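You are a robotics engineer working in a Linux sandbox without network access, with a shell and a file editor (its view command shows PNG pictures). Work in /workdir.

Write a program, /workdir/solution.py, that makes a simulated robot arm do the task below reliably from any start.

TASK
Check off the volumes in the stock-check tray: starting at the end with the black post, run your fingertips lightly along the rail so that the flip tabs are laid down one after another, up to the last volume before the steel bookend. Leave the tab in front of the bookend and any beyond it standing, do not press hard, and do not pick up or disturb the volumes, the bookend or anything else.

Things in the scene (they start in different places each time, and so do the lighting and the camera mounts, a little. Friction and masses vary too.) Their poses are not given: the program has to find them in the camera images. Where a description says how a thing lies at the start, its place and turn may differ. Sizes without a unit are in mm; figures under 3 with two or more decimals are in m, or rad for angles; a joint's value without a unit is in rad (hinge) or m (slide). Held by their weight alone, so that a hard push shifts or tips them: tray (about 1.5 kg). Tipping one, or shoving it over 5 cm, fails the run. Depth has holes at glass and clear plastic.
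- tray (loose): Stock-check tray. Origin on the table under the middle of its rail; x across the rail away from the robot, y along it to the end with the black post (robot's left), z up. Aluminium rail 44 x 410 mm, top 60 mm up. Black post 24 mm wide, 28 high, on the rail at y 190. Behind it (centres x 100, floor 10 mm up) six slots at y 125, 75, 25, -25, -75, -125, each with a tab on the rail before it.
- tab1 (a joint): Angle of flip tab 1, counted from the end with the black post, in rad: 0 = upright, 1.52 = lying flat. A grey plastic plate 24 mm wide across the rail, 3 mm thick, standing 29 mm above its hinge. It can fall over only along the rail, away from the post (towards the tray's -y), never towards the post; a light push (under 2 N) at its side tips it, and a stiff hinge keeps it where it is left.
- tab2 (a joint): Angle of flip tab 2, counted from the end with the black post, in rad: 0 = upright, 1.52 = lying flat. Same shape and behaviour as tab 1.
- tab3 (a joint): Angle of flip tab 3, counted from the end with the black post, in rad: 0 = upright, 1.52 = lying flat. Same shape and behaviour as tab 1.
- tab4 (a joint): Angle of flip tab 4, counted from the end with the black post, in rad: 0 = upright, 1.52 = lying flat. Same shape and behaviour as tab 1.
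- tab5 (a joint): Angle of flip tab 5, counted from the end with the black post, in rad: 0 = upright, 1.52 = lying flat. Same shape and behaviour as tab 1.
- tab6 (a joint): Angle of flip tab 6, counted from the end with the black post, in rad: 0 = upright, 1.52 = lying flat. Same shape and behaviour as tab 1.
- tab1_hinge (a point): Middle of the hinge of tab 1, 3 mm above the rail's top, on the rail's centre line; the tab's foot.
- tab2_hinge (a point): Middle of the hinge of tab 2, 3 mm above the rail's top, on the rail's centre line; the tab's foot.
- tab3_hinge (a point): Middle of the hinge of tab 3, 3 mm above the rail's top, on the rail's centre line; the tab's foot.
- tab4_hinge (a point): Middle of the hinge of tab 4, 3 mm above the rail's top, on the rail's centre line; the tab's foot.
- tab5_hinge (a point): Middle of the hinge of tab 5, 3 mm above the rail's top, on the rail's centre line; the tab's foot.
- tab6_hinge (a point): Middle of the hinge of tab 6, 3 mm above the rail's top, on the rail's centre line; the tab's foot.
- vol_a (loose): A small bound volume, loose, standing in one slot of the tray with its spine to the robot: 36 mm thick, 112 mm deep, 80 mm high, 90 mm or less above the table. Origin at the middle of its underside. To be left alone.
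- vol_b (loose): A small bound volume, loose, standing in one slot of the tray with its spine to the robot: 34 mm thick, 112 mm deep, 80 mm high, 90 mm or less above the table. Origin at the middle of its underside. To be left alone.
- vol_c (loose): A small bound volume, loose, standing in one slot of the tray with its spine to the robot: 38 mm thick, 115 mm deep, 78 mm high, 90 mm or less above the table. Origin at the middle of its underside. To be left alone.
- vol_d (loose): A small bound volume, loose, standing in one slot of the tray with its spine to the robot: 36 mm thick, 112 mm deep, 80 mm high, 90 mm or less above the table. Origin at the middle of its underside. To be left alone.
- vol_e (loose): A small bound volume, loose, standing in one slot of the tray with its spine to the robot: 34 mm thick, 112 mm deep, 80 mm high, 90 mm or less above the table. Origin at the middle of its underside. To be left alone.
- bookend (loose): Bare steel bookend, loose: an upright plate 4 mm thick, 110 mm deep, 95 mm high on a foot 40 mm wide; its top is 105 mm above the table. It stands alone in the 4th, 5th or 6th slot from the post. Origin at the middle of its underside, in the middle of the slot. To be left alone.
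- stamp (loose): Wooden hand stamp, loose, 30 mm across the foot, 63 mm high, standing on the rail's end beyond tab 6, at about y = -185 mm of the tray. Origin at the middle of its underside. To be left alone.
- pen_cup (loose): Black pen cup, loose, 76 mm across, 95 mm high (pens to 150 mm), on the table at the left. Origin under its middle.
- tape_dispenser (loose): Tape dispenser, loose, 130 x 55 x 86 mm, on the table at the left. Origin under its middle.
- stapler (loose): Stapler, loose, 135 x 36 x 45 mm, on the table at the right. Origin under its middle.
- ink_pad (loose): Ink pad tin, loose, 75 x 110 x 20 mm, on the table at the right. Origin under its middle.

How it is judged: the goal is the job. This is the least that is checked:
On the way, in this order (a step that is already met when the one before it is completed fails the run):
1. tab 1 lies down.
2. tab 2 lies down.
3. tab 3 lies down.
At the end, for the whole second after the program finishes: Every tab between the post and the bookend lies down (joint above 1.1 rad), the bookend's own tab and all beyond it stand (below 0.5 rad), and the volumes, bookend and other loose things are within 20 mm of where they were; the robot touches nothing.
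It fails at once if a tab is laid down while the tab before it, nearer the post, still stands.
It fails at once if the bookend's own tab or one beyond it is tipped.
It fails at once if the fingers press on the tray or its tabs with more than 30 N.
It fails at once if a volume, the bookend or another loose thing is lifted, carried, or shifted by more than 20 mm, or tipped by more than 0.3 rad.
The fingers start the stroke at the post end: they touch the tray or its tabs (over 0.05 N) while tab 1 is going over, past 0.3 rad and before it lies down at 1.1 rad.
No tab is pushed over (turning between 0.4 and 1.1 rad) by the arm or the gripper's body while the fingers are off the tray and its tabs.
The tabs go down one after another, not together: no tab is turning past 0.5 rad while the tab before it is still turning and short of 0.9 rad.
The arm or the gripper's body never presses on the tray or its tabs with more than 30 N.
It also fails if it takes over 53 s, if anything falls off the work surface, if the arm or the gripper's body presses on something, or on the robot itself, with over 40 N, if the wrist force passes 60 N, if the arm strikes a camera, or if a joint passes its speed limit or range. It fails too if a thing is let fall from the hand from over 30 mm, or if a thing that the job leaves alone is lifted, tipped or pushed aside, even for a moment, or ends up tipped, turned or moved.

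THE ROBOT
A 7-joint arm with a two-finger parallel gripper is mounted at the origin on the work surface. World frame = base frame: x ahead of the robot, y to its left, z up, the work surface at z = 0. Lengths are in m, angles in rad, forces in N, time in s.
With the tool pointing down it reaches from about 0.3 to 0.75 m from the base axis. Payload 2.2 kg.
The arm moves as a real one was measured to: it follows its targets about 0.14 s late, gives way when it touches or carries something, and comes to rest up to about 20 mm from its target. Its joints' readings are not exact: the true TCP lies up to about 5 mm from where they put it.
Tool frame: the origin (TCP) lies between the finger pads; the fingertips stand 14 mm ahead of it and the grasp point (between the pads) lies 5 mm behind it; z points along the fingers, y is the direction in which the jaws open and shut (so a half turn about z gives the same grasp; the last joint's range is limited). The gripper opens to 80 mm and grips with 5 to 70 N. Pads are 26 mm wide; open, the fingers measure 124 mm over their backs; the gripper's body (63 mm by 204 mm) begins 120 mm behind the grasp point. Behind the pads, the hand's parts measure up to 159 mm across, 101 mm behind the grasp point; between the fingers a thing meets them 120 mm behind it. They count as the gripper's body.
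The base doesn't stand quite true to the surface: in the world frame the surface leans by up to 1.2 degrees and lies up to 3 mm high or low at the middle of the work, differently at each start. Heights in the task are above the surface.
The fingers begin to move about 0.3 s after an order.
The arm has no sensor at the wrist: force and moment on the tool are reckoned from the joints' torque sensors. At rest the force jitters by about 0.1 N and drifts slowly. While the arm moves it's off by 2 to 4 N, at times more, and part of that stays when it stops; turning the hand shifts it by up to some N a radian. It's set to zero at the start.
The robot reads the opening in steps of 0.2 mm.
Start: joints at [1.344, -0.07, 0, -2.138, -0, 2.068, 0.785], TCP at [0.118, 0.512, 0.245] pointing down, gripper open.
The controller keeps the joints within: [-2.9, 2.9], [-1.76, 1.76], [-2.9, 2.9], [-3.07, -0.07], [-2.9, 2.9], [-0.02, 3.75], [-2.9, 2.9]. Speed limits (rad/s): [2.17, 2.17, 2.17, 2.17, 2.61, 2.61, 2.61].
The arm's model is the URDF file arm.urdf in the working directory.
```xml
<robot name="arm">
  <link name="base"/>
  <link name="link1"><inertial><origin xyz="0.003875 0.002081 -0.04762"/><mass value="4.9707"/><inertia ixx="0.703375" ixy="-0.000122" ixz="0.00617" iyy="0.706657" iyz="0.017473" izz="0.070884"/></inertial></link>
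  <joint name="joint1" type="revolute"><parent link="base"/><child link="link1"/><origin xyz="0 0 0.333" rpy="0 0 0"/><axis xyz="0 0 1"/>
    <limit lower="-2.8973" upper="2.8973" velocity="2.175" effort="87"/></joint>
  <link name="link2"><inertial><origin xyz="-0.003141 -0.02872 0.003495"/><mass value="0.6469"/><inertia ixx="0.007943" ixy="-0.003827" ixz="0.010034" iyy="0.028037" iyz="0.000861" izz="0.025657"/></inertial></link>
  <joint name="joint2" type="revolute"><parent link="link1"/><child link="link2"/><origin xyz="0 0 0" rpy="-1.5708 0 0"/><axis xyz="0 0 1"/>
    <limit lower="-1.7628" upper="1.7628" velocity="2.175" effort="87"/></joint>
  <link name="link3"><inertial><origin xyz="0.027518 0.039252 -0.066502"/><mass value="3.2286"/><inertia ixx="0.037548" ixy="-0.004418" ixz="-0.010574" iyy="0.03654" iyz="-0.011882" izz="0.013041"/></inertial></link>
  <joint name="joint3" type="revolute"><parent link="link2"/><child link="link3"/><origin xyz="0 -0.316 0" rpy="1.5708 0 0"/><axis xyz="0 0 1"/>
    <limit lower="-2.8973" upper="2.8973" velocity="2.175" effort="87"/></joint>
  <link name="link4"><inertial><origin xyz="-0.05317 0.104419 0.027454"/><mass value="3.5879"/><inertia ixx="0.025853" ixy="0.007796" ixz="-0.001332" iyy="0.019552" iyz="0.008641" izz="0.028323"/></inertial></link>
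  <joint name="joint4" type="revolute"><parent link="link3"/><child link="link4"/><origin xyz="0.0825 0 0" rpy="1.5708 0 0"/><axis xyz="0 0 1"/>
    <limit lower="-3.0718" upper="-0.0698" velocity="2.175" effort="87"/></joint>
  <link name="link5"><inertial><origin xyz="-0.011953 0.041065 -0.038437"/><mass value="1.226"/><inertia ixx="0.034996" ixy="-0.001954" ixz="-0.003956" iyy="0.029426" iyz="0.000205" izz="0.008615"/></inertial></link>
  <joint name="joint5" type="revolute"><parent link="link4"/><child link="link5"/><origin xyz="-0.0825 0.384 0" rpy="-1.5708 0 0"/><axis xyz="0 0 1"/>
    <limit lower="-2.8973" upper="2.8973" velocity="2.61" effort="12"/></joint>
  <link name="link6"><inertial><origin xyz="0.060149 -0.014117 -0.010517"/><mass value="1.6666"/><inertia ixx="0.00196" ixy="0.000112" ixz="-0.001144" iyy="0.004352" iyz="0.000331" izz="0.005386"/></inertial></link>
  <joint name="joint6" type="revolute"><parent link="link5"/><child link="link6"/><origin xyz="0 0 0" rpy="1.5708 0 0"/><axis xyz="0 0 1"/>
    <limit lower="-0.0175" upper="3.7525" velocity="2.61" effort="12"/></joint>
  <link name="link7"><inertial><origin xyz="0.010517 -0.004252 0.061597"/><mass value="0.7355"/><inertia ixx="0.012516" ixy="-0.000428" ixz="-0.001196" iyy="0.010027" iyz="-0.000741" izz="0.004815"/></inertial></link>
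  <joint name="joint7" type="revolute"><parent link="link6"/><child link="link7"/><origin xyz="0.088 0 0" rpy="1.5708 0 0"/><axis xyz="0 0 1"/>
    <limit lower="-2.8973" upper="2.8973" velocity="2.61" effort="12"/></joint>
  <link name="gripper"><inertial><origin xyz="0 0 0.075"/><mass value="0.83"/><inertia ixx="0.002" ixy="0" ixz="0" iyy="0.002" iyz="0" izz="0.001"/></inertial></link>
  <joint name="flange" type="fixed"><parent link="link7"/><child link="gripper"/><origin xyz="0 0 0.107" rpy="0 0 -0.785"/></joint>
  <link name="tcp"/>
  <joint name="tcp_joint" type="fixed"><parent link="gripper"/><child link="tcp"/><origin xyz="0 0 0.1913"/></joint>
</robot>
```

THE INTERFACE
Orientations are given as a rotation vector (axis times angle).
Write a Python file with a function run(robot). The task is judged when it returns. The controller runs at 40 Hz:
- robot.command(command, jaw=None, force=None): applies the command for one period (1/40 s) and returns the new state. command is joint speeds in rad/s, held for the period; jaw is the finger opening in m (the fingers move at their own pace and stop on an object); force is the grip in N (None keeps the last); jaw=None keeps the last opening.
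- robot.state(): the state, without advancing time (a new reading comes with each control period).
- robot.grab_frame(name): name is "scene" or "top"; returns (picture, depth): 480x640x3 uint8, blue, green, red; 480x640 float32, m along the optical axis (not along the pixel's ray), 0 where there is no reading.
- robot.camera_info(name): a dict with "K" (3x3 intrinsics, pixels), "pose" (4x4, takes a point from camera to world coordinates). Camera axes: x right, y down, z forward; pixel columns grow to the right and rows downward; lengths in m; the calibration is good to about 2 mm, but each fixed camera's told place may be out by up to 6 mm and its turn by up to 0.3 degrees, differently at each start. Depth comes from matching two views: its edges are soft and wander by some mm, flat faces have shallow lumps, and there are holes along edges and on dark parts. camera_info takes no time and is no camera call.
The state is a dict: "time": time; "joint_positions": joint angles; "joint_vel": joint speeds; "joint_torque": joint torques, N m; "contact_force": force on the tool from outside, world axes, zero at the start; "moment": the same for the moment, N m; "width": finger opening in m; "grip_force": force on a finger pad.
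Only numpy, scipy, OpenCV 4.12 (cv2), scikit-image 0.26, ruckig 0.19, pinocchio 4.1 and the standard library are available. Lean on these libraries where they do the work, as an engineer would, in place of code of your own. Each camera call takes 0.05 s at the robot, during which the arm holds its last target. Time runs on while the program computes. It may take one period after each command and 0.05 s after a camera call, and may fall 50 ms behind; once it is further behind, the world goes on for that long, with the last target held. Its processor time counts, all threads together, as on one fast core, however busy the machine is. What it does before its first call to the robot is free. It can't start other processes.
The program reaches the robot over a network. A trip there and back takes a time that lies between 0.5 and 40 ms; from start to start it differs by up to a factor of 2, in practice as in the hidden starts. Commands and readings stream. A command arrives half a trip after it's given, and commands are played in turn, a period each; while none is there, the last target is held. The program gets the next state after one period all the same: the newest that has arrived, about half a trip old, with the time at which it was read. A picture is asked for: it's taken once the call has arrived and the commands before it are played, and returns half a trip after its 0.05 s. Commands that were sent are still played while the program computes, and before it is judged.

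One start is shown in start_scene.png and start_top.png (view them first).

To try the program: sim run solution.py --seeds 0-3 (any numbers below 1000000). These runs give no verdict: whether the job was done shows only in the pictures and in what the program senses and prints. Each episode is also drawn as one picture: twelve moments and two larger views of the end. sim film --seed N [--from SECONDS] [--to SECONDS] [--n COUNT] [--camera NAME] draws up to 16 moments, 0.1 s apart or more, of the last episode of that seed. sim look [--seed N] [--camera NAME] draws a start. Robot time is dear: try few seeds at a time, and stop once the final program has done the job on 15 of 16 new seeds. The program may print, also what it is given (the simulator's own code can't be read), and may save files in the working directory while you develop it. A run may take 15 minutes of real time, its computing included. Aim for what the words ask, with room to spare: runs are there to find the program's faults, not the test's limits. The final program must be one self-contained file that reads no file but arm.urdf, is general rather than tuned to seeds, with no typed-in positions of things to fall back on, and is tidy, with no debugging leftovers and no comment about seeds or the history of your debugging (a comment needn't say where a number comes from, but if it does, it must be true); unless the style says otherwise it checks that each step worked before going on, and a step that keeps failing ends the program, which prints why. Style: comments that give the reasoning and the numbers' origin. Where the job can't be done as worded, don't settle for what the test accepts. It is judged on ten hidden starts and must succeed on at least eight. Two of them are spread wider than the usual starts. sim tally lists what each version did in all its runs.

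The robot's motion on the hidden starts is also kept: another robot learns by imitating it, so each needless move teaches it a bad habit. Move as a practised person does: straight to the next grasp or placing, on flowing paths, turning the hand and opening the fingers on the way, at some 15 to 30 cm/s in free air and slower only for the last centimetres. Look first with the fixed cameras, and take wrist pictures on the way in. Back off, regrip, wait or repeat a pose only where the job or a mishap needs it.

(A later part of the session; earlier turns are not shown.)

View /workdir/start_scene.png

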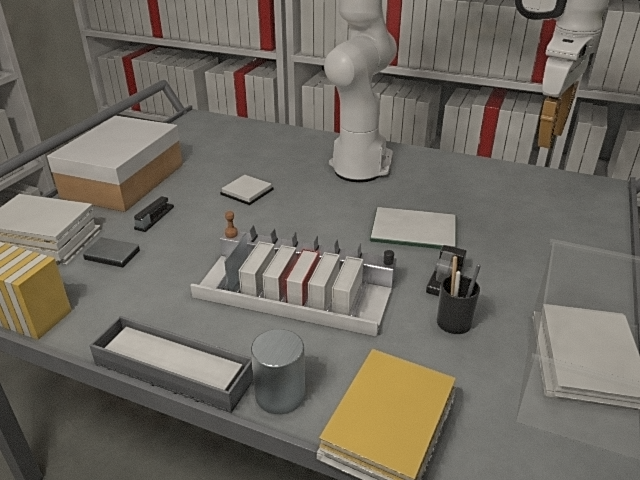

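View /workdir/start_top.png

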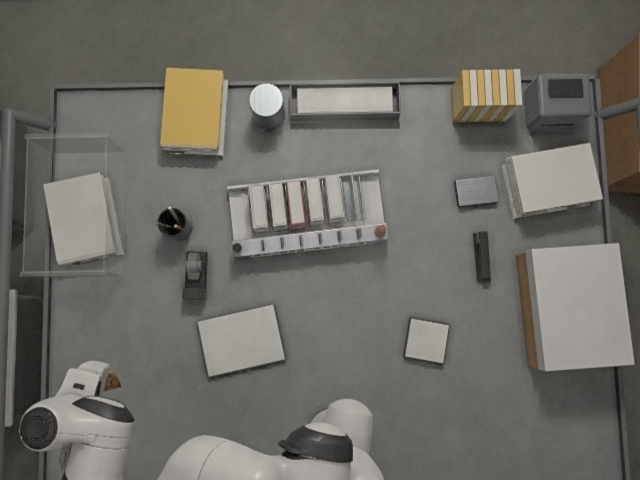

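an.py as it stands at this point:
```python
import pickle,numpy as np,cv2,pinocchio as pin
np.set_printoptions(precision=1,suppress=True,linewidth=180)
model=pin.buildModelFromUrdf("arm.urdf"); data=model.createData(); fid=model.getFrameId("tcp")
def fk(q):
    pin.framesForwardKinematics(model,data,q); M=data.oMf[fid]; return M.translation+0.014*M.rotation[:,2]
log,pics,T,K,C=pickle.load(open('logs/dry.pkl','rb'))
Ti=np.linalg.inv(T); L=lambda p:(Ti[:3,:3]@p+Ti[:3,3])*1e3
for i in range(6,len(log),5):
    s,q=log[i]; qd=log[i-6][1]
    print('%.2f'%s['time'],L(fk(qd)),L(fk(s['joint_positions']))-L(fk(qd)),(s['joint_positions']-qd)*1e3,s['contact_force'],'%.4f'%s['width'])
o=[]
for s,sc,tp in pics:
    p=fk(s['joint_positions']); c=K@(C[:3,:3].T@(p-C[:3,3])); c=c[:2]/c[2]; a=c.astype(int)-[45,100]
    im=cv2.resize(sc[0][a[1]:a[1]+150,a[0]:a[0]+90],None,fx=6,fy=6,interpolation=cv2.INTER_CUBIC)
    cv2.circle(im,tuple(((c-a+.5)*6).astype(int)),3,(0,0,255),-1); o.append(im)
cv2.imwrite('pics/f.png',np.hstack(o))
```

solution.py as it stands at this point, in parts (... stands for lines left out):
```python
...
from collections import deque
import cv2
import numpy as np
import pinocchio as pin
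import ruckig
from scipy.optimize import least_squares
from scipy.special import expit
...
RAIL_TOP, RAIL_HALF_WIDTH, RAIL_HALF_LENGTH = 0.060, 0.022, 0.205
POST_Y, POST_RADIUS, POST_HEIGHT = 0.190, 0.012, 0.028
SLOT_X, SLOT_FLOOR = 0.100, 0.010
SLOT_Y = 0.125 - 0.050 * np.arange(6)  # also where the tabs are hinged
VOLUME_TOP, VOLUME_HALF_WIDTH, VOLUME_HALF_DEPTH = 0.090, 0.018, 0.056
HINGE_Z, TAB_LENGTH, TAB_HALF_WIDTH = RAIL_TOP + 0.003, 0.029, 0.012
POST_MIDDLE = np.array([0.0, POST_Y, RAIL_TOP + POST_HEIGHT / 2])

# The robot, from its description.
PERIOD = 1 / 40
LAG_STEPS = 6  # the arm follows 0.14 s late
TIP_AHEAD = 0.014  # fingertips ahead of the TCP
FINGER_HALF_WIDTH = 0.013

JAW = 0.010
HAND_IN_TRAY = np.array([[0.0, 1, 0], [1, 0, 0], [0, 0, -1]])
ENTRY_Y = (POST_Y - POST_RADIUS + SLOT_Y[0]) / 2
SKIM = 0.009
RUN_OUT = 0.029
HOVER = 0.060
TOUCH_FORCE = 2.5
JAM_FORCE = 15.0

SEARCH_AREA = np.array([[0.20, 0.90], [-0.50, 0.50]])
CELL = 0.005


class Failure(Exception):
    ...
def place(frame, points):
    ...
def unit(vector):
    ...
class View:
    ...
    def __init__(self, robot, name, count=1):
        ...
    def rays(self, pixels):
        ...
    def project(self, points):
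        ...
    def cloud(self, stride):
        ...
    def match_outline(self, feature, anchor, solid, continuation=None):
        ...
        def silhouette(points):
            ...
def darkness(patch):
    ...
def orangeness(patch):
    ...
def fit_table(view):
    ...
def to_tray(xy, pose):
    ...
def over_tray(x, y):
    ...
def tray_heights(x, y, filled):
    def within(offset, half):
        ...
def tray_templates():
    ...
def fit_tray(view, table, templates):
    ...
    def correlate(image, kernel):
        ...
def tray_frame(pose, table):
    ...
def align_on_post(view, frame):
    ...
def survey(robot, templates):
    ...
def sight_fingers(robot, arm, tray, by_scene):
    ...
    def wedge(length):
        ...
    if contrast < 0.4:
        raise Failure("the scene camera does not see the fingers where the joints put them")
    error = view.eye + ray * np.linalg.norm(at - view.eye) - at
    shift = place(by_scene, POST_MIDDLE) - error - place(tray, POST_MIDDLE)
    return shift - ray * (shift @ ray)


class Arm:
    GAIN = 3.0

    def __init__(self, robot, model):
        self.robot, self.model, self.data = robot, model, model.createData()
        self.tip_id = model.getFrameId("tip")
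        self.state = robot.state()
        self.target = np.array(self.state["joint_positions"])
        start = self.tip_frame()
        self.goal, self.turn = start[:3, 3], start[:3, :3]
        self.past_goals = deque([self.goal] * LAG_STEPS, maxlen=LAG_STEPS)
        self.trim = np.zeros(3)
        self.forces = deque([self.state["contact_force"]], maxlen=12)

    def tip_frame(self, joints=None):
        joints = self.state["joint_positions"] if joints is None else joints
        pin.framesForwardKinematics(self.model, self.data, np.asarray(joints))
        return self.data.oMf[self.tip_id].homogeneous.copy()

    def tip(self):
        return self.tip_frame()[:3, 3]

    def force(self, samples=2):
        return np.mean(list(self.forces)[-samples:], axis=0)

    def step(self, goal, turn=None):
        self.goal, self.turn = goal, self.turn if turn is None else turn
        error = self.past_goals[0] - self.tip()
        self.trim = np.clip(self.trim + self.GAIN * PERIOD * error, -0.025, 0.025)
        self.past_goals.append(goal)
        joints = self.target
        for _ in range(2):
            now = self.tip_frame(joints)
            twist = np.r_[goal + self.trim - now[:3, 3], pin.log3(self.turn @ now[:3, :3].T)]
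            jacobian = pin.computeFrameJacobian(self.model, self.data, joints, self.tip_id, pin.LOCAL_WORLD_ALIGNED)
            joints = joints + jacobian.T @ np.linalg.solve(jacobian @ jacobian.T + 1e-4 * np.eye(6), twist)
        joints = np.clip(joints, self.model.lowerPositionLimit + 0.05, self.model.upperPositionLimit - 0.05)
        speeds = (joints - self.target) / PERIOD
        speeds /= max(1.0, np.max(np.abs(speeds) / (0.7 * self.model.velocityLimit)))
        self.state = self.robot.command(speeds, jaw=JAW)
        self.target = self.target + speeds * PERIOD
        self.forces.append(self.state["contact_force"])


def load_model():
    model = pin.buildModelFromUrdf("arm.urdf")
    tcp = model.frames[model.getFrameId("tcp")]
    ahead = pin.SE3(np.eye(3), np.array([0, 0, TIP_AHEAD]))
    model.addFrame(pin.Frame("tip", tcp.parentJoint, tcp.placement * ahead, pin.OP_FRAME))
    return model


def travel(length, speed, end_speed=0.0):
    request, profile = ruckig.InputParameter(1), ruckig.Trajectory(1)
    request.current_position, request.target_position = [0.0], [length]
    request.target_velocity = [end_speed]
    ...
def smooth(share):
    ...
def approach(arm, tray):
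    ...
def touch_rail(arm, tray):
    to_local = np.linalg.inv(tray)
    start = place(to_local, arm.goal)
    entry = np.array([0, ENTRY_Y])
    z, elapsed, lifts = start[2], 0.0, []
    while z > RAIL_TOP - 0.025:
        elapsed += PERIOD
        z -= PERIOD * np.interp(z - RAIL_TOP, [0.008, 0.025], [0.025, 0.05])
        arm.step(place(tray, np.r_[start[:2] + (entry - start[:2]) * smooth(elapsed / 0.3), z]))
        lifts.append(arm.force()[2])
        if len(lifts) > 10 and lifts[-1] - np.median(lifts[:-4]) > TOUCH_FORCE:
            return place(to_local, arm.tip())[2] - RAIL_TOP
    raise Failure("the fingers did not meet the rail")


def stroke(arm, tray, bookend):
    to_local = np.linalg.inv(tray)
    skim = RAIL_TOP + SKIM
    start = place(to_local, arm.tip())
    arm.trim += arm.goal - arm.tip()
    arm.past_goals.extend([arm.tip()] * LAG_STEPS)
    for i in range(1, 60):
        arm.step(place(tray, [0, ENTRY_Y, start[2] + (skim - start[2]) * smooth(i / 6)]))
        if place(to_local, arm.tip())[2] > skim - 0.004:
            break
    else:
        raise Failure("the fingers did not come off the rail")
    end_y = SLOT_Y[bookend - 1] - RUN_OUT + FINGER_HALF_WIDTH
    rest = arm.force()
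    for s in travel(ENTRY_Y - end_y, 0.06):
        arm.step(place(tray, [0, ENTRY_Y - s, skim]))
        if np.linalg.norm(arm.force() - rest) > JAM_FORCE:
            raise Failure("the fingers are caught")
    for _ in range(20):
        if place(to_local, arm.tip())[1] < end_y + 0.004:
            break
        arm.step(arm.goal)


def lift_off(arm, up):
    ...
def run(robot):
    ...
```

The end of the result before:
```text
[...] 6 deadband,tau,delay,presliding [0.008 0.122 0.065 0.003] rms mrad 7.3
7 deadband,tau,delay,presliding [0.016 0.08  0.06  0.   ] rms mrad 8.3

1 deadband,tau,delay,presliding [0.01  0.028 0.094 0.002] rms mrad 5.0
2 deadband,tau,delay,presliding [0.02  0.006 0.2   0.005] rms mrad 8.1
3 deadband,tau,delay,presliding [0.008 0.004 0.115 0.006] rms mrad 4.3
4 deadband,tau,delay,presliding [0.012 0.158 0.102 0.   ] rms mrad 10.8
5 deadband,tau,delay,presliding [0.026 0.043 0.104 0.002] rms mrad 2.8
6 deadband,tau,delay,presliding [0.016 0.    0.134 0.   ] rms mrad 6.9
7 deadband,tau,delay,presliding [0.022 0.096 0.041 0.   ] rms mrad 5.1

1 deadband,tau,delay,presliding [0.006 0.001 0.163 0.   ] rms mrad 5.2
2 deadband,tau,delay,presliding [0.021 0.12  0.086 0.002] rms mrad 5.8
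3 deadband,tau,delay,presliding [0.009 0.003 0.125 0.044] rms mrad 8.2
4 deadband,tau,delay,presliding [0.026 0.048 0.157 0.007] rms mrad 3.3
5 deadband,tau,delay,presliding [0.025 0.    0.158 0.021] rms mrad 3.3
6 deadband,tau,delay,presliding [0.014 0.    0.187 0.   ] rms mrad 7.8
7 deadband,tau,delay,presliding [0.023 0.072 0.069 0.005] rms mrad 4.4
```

```bash
cd /workdir; cat > edit1.py <<'E'
s=open('solution.py').read()
a=s.index('class Arm:'); b=s.index('def load_model')
s=s[:a]+'''class Arm:
    SLACK = 0.75 * np.array([0.008, 0.021, 0.008, 0.026, 0.025, 0.015, 0.022])
    P_GAIN, I_GAIN = 0.6, 2.5

    def __init__(self, robot, model):
        self.robot, self.model, self.data = robot, model, model.createData()
        self.tip_id = model.getFrameId("tip")
        self.state = robot.state()
        self.planned = self.target = np.array(self.state["joint_positions"])
        start = self.tip_frame()
        self.goal, self.turn = start[:3, 3], start[:3, :3]
        self.past_goals = deque([self.goal] * LAG_STEPS, maxlen=LAG_STEPS)
        self.slack, self.trim = np.zeros(7), np.zeros(3)
        self.forces = deque([self.state["contact_force"]], maxlen=2)

    def tip_frame(self, joints=None):
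        joints = self.state["joint_positions"] if joints is None else joints
        pin.framesForwardKinematics(self.model, self.data, np.asarray(joints))
        return self.data.oMf[self.tip_id].homogeneous.copy()

    def tip(self):
        return self.tip_frame()[:3, 3]

    def force(self):
        return np.mean(self.forces, axis=0)

    def step(self, goal, turn=None):
        self.goal, self.turn = goal, self.turn if turn is None else turn
        joints = self.planned
        for _ in range(2):
            now = self.tip_frame(joints)
            jacobian = pin.computeFrameJacobian(self.model, self.data, joints, self.tip_id, pin.LOCAL_WORLD_ALIGNED)
            inverse = jacobian.T @ np.linalg.inv(jacobian @ jacobian.T + 1e-4 * np.eye(6))
            joints = joints + inverse @ np.r_[goal - now[:3, 3], pin.log3(self.turn @ now[:3, :3].T)]
        self.slack = np.clip(self.slack + 3 * (joints - self.planned), -self.SLACK, self.SLACK)
        self.planned = joints

        error = self.past_goals[0] - self.tip()
        self.past_goals.append(goal)
        self.trim = np.clip(self.trim + self.I_GAIN * PERIOD * error, -0.02, 0.02)
        target = joints + self.slack + inverse[:, :3] @ (self.trim + self.P_GAIN * error)
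        target = np.clip(target, self.model.lowerPositionLimit + 0.05, self.model.upperPositionLimit - 0.05)
        speeds = (target - self.target) / PERIOD
        speeds /= max(1.0, np.max(np.abs(speeds) / (0.7 * self.model.velocityLimit)))
        self.state = self.robot.command(speeds, jaw=JAW)
        self.target = self.target + speeds * PERIOD
        self.forces.append(self.state["contact_force"])


'''+s[b:]
s=s.replace('''    arm.trim += arm.goal - arm.tip()
    arm.past_goals.extend([arm.tip()] * LAG_STEPS)
''','')
s=s.replace("start = place(to_local, arm.tip())\n    for i","start = place(to_local, arm.goal)\n    for i").replace("smooth(i / 6)","smooth(i / 8)")
s=s.replace("LAG_STEPS = 6","LAG_STEPS = 7").replace("RUN_OUT = 0.029","RUN_OUT = 0.027").replace("TOUCH_FORCE = 2.5","TOUCH_FORCE = 3.0").replace("[0.025, 0.05]","[0.02, 0.06]")
open('solution.py','w').write(s)
E
python3 edit1.py; cat solution.py dbg_tail.py > dbg.py; sim run dbg.py --seeds 5-6; python3 plot.py 2
```

View /workdir/pics/plot.png

```text
seed 5: ran (11.21 s, 0.2 s of it while the program computed)
  peaks (forces smoothed over 0.04 s; joint_speed as a share of its limit): {'wrist_N': 3.74, 'joint_speed': 0.28}
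  printed:
    contrast 0.47; contrast 0.71; contrast 0.72; bookend 5 shift [ 0.6  5.5 -3.2] touch 1.2
    logs/1799219804791493958.pkl
seed 6: ran (12.37 s, 0.2 s of it while the program computed)
  peaks (forces smoothed over 0.04 s; joint_speed as a share of its limit): {'wrist_N': 4.94, 'joint_speed': 0.33}
  printed:
    contrast 0.42; contrast 0.67; contrast 0.64; bookend 6 shift [ 1.6  5.5 -5.9] touch 1.2
    logs/1799219805646378599.pkl
seed 5 drawn, picture: /workdir/pics/film_13_5.png
seed 6 drawn, picture: /workdir/pics/film_13_6.png
2 run
['logs/1799219804791493958.pkl', 'logs/1799219805646378599.pkl']
```

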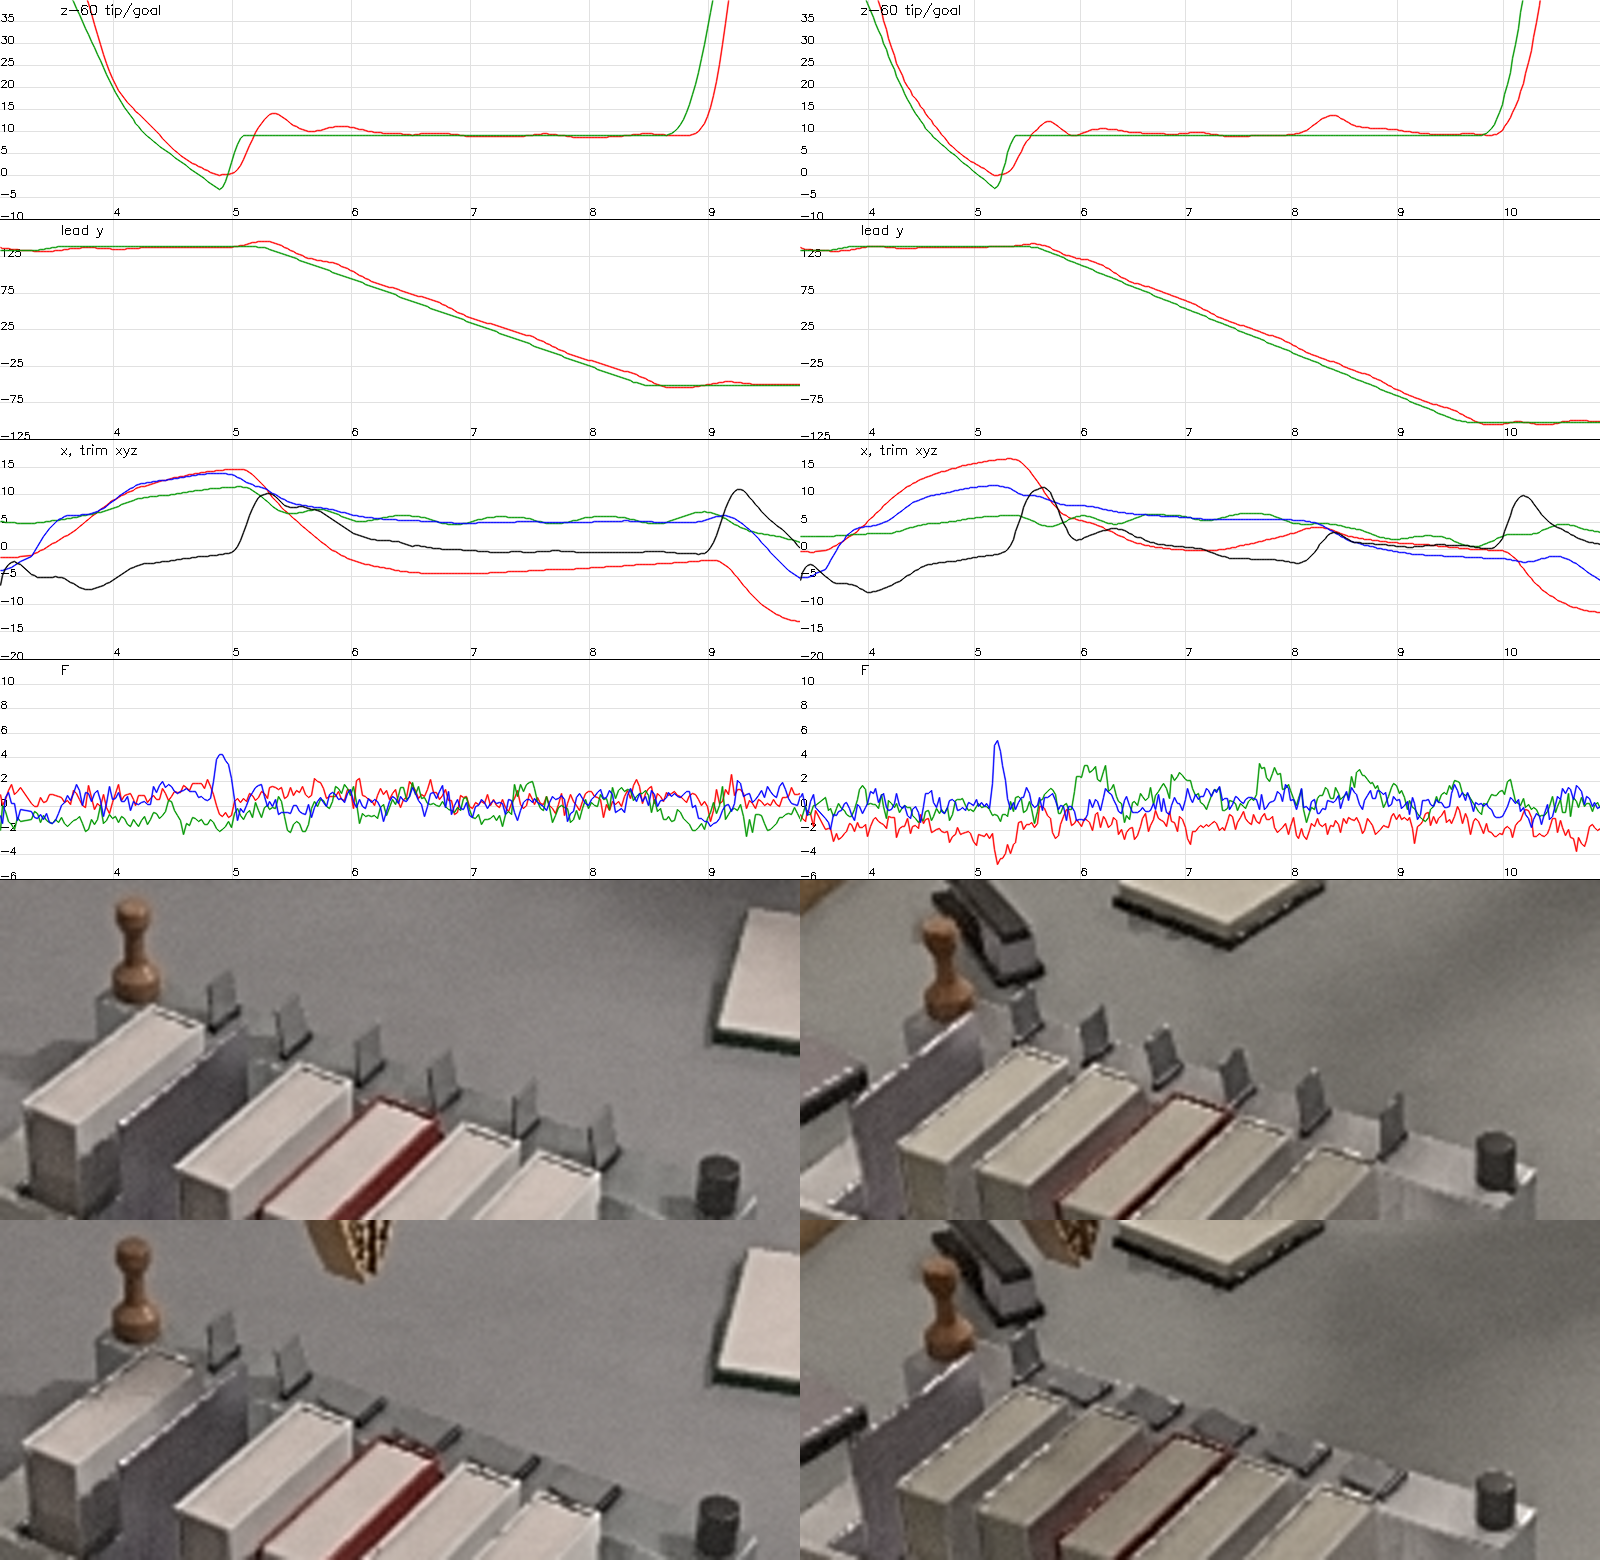

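```bash
cd /workdir; cat > id2.py <<'E'
import pickle,glob,numpy as np,cv2
fs=sorted(glob.glob('logs/1*.pkl')); ims=[]
for f in fs:
    c=pickle.load(open(f,'rb'))['cmd']; U=np.array([x[4] for x in c]); Q=np.array([x[0]['joint_positions'] for x in c]); V=np.gradient(Q,axis=0)*40
    row=[]
    for j in range(6):
        im=np.full((260,260,3),255,np.uint8); e=(U[:,j]-Q[:,j]-0.14*V[:,j])[110:]; v=V[110:,j]
        for y in range(-40,41,10): cv2.line(im,(0,130-3*y),(260,130-3*y),(200 if y else 0,)*3)
        cv2.line(im,(130,0),(130,260),(0,0,0)); im[:,0]=0; im[0]=(255,0,0)
        cv2.polylines(im,[np.c_[130+v*800,130-e*3000].astype(np.int32)],False,(0,0,255),1,cv2.LINE_AA); row.append(im)
    ims.append(np.hstack(row))
cv2.imwrite('pics/fr.png',np.vstack(ims))
E
python3 id2.py
```

View /workdir/pics/fr.png

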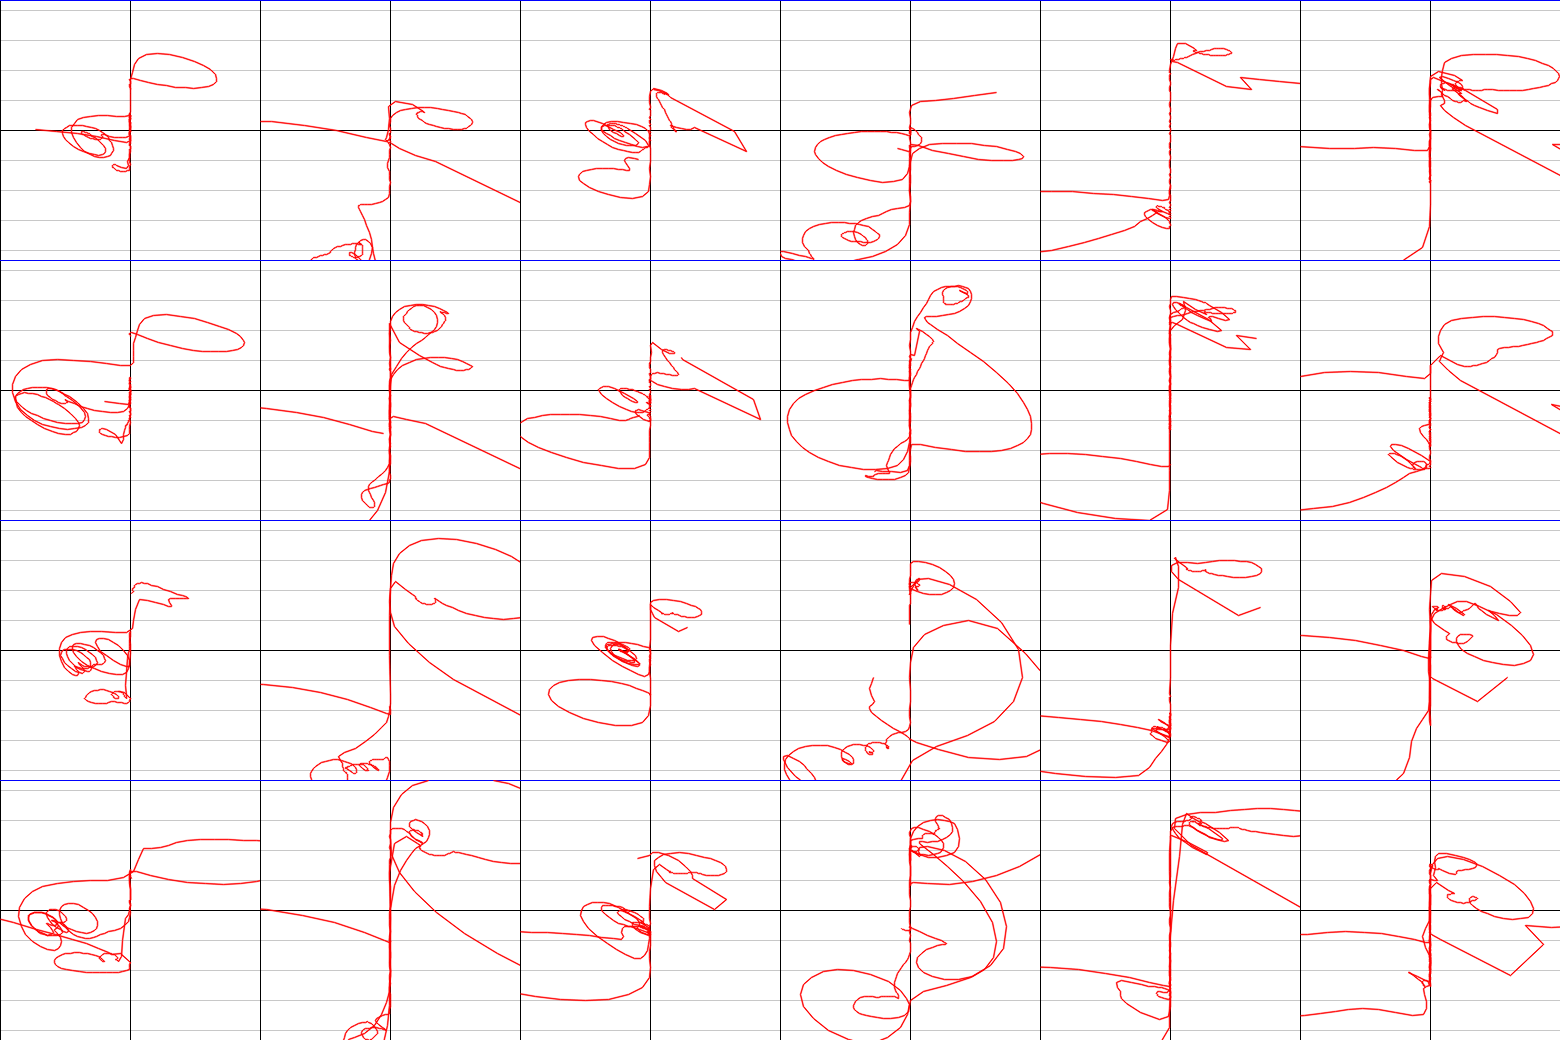

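```bash
cd /workdir; cat > edit2.py <<'E'
s=open('solution.py').read()
s=s.replace("    SLACK = 0.75 * np.array([0.008, 0.021, 0.008, 0.026, 0.025, 0.015, 0.022])\n","").replace("0.6, 2.5","0.8, 3.0")
s=s.replace("self.slack, self.trim = np.zeros(7), np.zeros(3)","self.trim = np.zeros(3)").replace("        self.slack = np.clip(self.slack + 3 * (joints - self.planned), -self.SLACK, self.SLACK)\n","").replace("joints + self.slack +","joints +")
s=s.replace("smooth(i / 8)","smooth(i / 6)")
open('solution.py','w').write(s)
E
python3 edit2.py; cat solution.py dbg_tail.py > dbg.py; sim run dbg.py --seeds 2-3; python3 plot.py 2
cat > chk.py <<'E'
import pickle,glob,sys
from solution import *
class R:
    def __init__(s,p): s.p=list(p)
    def camera_info(s,n): return s.p[0][3]
    def grab_frame(s,n): return s.p.pop(0)[2]
ims=[]
for f in sorted(glob.glob('logs/1*.pkl')):
    L=pickle.load(open(f,'rb')); sc=[p for p in L['pics'] if p[0]=='scene']
    b,a=View(R(sc[:2]),'scene',2),View(R(sc[-2:]),'scene',2); T=L['by_scene']
    def detail(v):
        g=np.log(v.picture.mean(2)+1); return cv2.GaussianBlur(g,(0,0),.7)-cv2.GaussianBlur(g,(0,0),2)
    db,da=detail(b),detail(a); o=[];o2=[]
    for y in SLOT_Y:
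        pts=place(T,[[x,y+d,HINGE_Z+z] for x in(-.012,.012) for d in(-.004,.004) for z in(.017,.031)])
        m=cv2.fillConvexPoly(np.zeros((480,640),np.uint8),cv2.convexHull(np.round(b.project(pts)).astype(np.int32)),1)>0
        o.append(db[m]@da[m]/(db[m]@db[m])); o2.append(np.std(db[m]-da[m])*100)
    print(L['bookend'],np.round(o,2),np.round(o2,1))
    v=View(R(sc[2:3]),'scene',1); (ray,c),(at,w,w2)=L['mo'][2]
    p=v.project(v.eye+ray); c0=v.project(at); oo=p.astype(int)-[25,35]
    im=cv2.resize(v.picture[oo[1]:oo[1]+50,oo[0]:oo[0]+50].astype(np.uint8),None,fx=6,fy=6,interpolation=cv2.INTER_CUBIC)
    cv2.polylines(im,[cv2.convexHull(((v.project(w2)-c0+p-oo+.5)*6-.5).astype(np.int32))],True,(0,255,0),1); ims.append(im)
cv2.imwrite('pics/f.png',np.hstack(ims[-6:]))
E
python3 chk.py
```

View /workdir/pics/plot.png

View /workdir/pics/f.png

```text
seed 2: ran (10.58 s, 0.19 s of it while the program computed)
  peaks (forces smoothed over 0.04 s; joint_speed as a share of its limit): {'wrist_N': 6.54, 'joint_speed': 0.31}
  printed:
    contrast 0.52; contrast 0.67; contrast 0.73; bookend 4 shift [-1.1  0.5  1.3] touch 2.9
    logs/1799219848080441440.pkl
seed 3: ran (10.62 s, 0.21 s of it while the program computed)
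  peaks (forces smoothed over 0.04 s; joint_speed as a share of its limit): {'wrist_N': 5.48, 'joint_speed': 0.32}
  printed:
    contrast 0.51; contrast 0.62; contrast 0.76; bookend 4 shift [-3.5  3.2  2.8] touch 4.0
    logs/1799219847601548348.pkl
seed 2 drawn, picture: /workdir/pics/film_15_2.png
seed 3 drawn, picture: /workdir/pics/film_15_3.png
2 run
['logs/1799219847601548348.pkl', 'logs/1799219848080441440.pkl']
3 [ 0.06  0.05 -0.03  1.11  1.01  1.01] [5.2 6.3 6.9 1.1 0.8 0.8]
4 [-0.15 -0.38 -0.25 -0.04  0.95  0.95] [12.1 12.5 10.3 11.1  3.3  3.8]
4 [ 0.22 -0.02  0.04  0.13  1.03  1.08] [7.3 8.4 7.3 6.  0.7 0.9]
5 [-0.01 -0.08 -0.06 -0.1  -0.05  1.13] [11.3  8.8 12.6 12.7 13.9  3.4]
3 [0.49 0.29 1.05 1.01 0.59 0.67] [ 8.6 10.1  6.5  1.2  6.2  4.6]
3 [0.84 0.5  0.55 1.05 1.55 1.02] [3.9 4.1 4.8 0.7 5.7 5.7]
```

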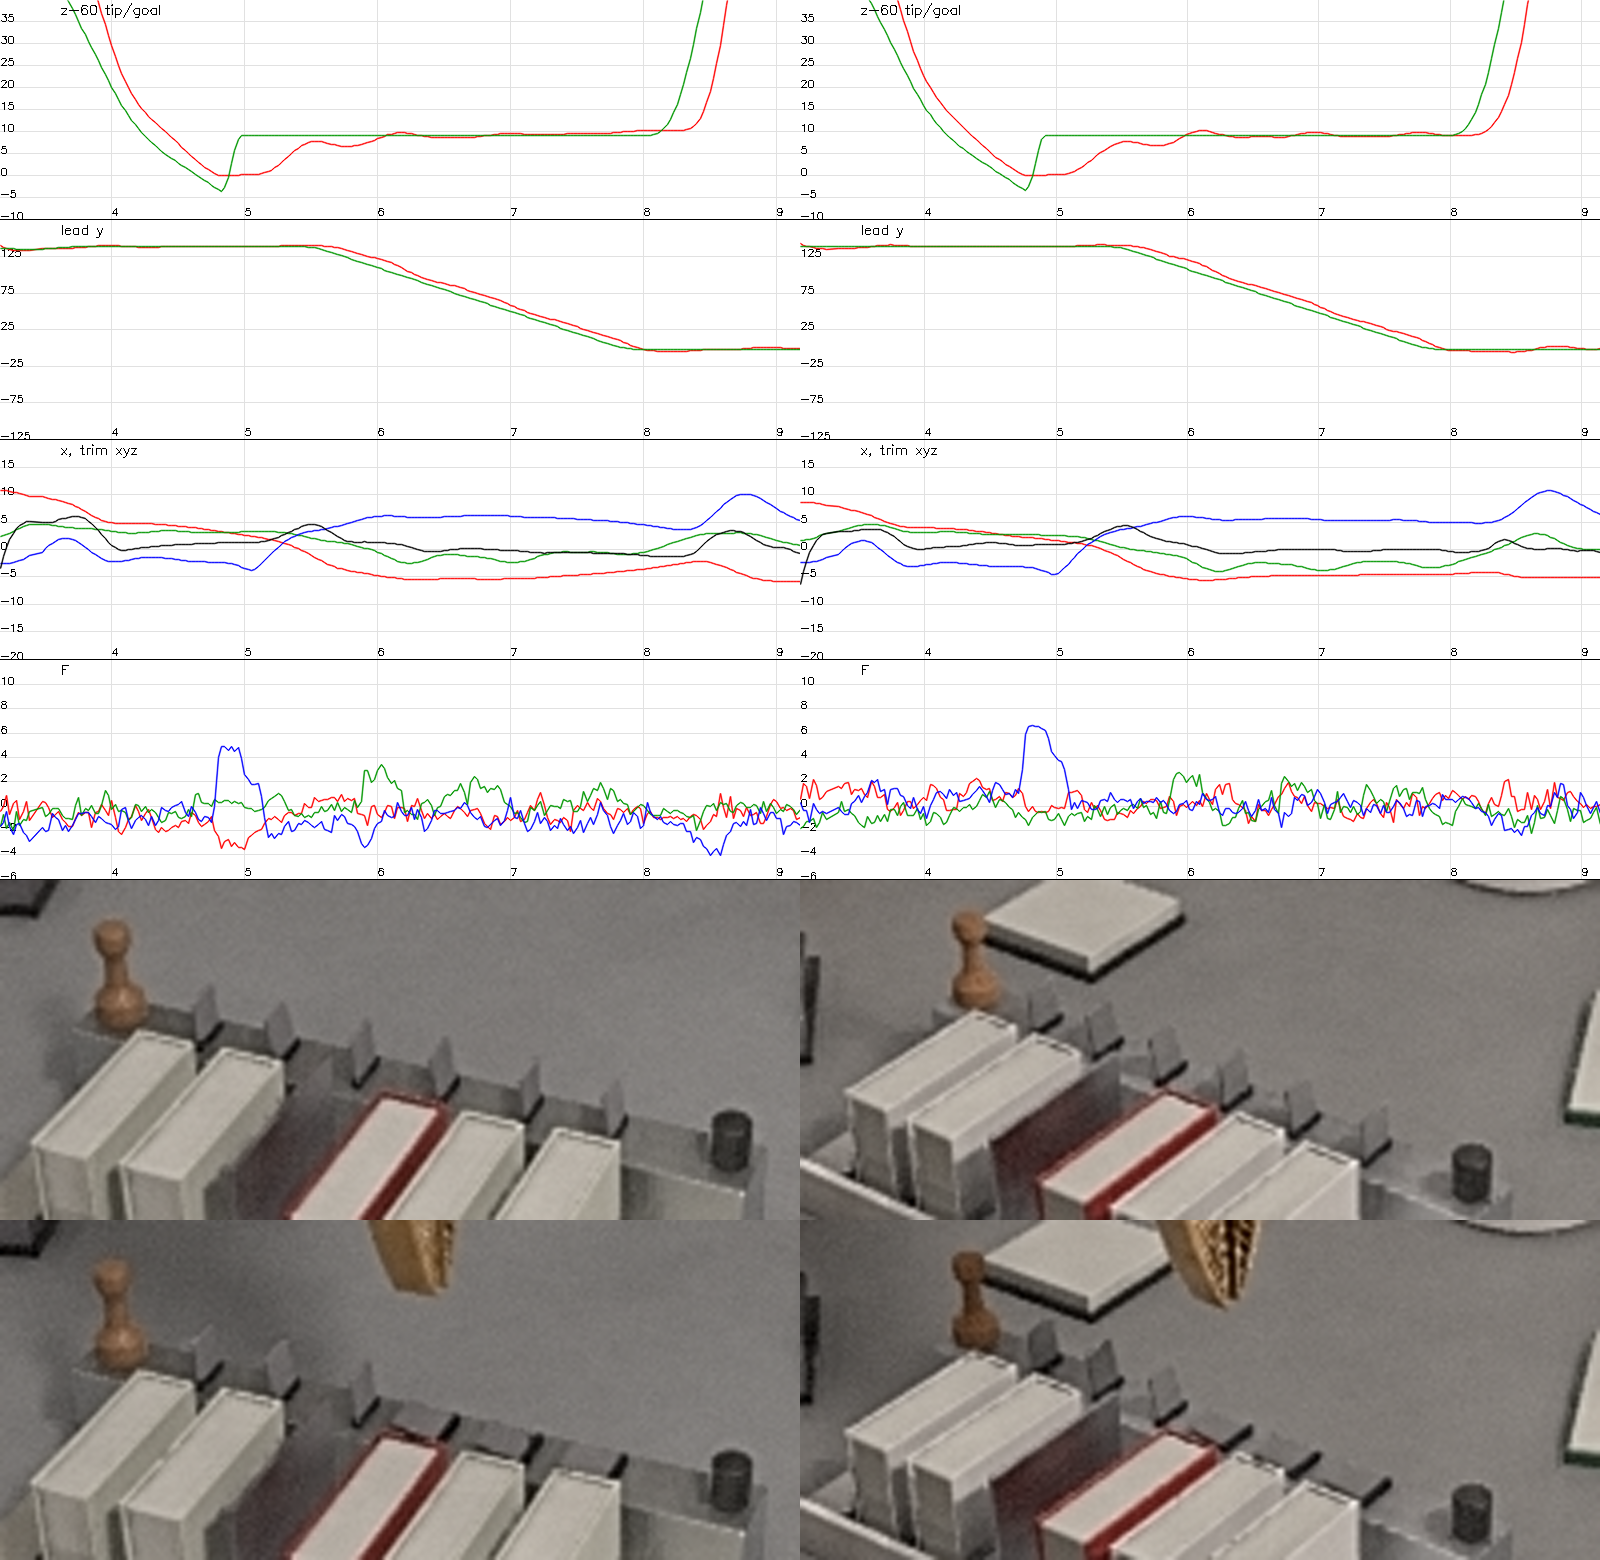

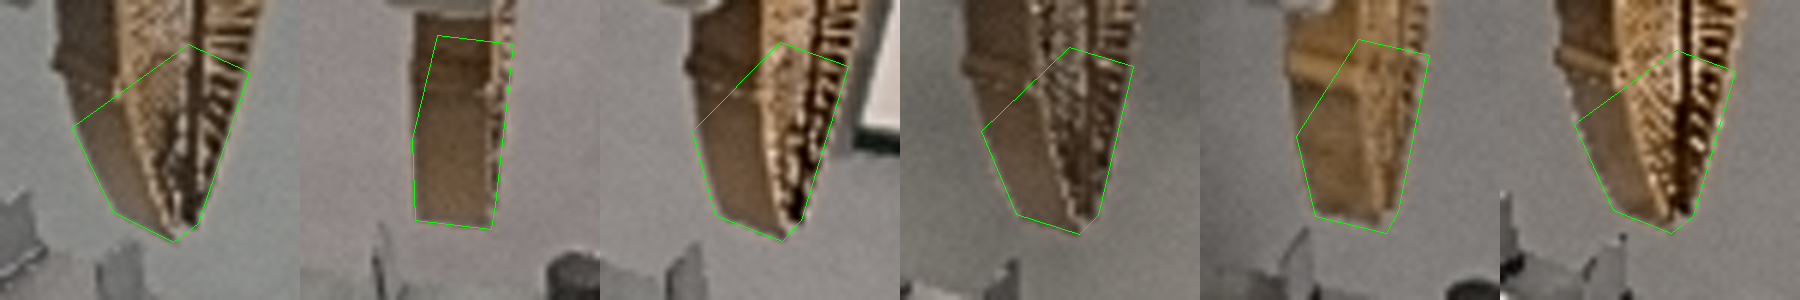

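```bash
cd /workdir; cat > chk2.py <<'E'
import pickle,glob,sys
from solution import *
class R:
    def __init__(s,p): s.p=list(p)
    def camera_info(s,n): return s.p[0][3]
    def grab_frame(s,n): return s.p.pop(0)[2]
ims=[]
for f in sorted(glob.glob('logs/1*.pkl')):
    L=pickle.load(open(f,'rb')); sc=[p for p in L['pics'] if p[0]=='scene']
    b,a=View(R(sc[:2]),'scene',2),View(R(sc[-2:]),'scene',2); T=L['by_scene']; row=[]
    for v in (b,a):
        o=[]
        for y in SLOT_Y:
            pts=place(T,[[x,y,HINGE_Z+z] for x in np.linspace(-.012,0,5) for z in np.linspace(.021,.029,5)])
            u,w=np.round(v.project(pts)).astype(int).T
            d=v.depth[w,u]; e=(pts-v.eye)@v.pose[:3,2]
            o.append(np.mean(d-e>0.09))
        print(L['bookend'],np.round(o,2))
        oo=v.project(place(T,[0,0,.08])).astype(int)-[100,45]
        d=v.depth[oo[1]:oo[1]+85,oo[0]:oo[0]+200]; h=cv2.applyColorMap(np.clip((d-e.mean()+.2)/.5*255,0,255).astype(np.uint8),cv2.COLORMAP_TURBO); h[d==0]=0
        h=cv2.resize(h,None,fx=4,fy=4,interpolation=0)
        for q in v.project(place(T,[[x,y,HINGE_Z+z] for y in SLOT_Y for x in(-.012,.012) for z in(0,.029)])): cv2.circle(h,tuple(((q-oo+.5)*4).astype(int)),2,(255,255,255),-1)
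        row.append(h)
    ims.append(np.hstack(row))
cv2.imwrite('pics/f.png',np.vstack(ims[-6:]))
E
python3 chk2.py
```

View /workdir/pics/f.png

```text
3 [0.2  0.08 0.   0.12 0.   0.12]
3 [0.92 1.   0.88 0.08 0.   0.  ]
4 [0.2  0.   0.2  0.   0.   0.08]
4 [1. 1. 1. 1. 0. 0.]
4 [0.2  0.   0.04 0.   0.12 0.28]
4 [1.   1.   1.   1.   0.68 0.  ]
5 [0.28 0.52 0.52 0.   0.04 0.  ]
5 [1.   1.   1.   0.88 1.   0.32]
3 [0.12 0.   0.04 0.   0.16 0.  ]
3 [1.   1.   0.96 0.   0.16 0.  ]
3 [0.   0.   0.36 0.48 0.48 0.32]
3 [1.   1.   1.   0.48 0.6  0.32]
```

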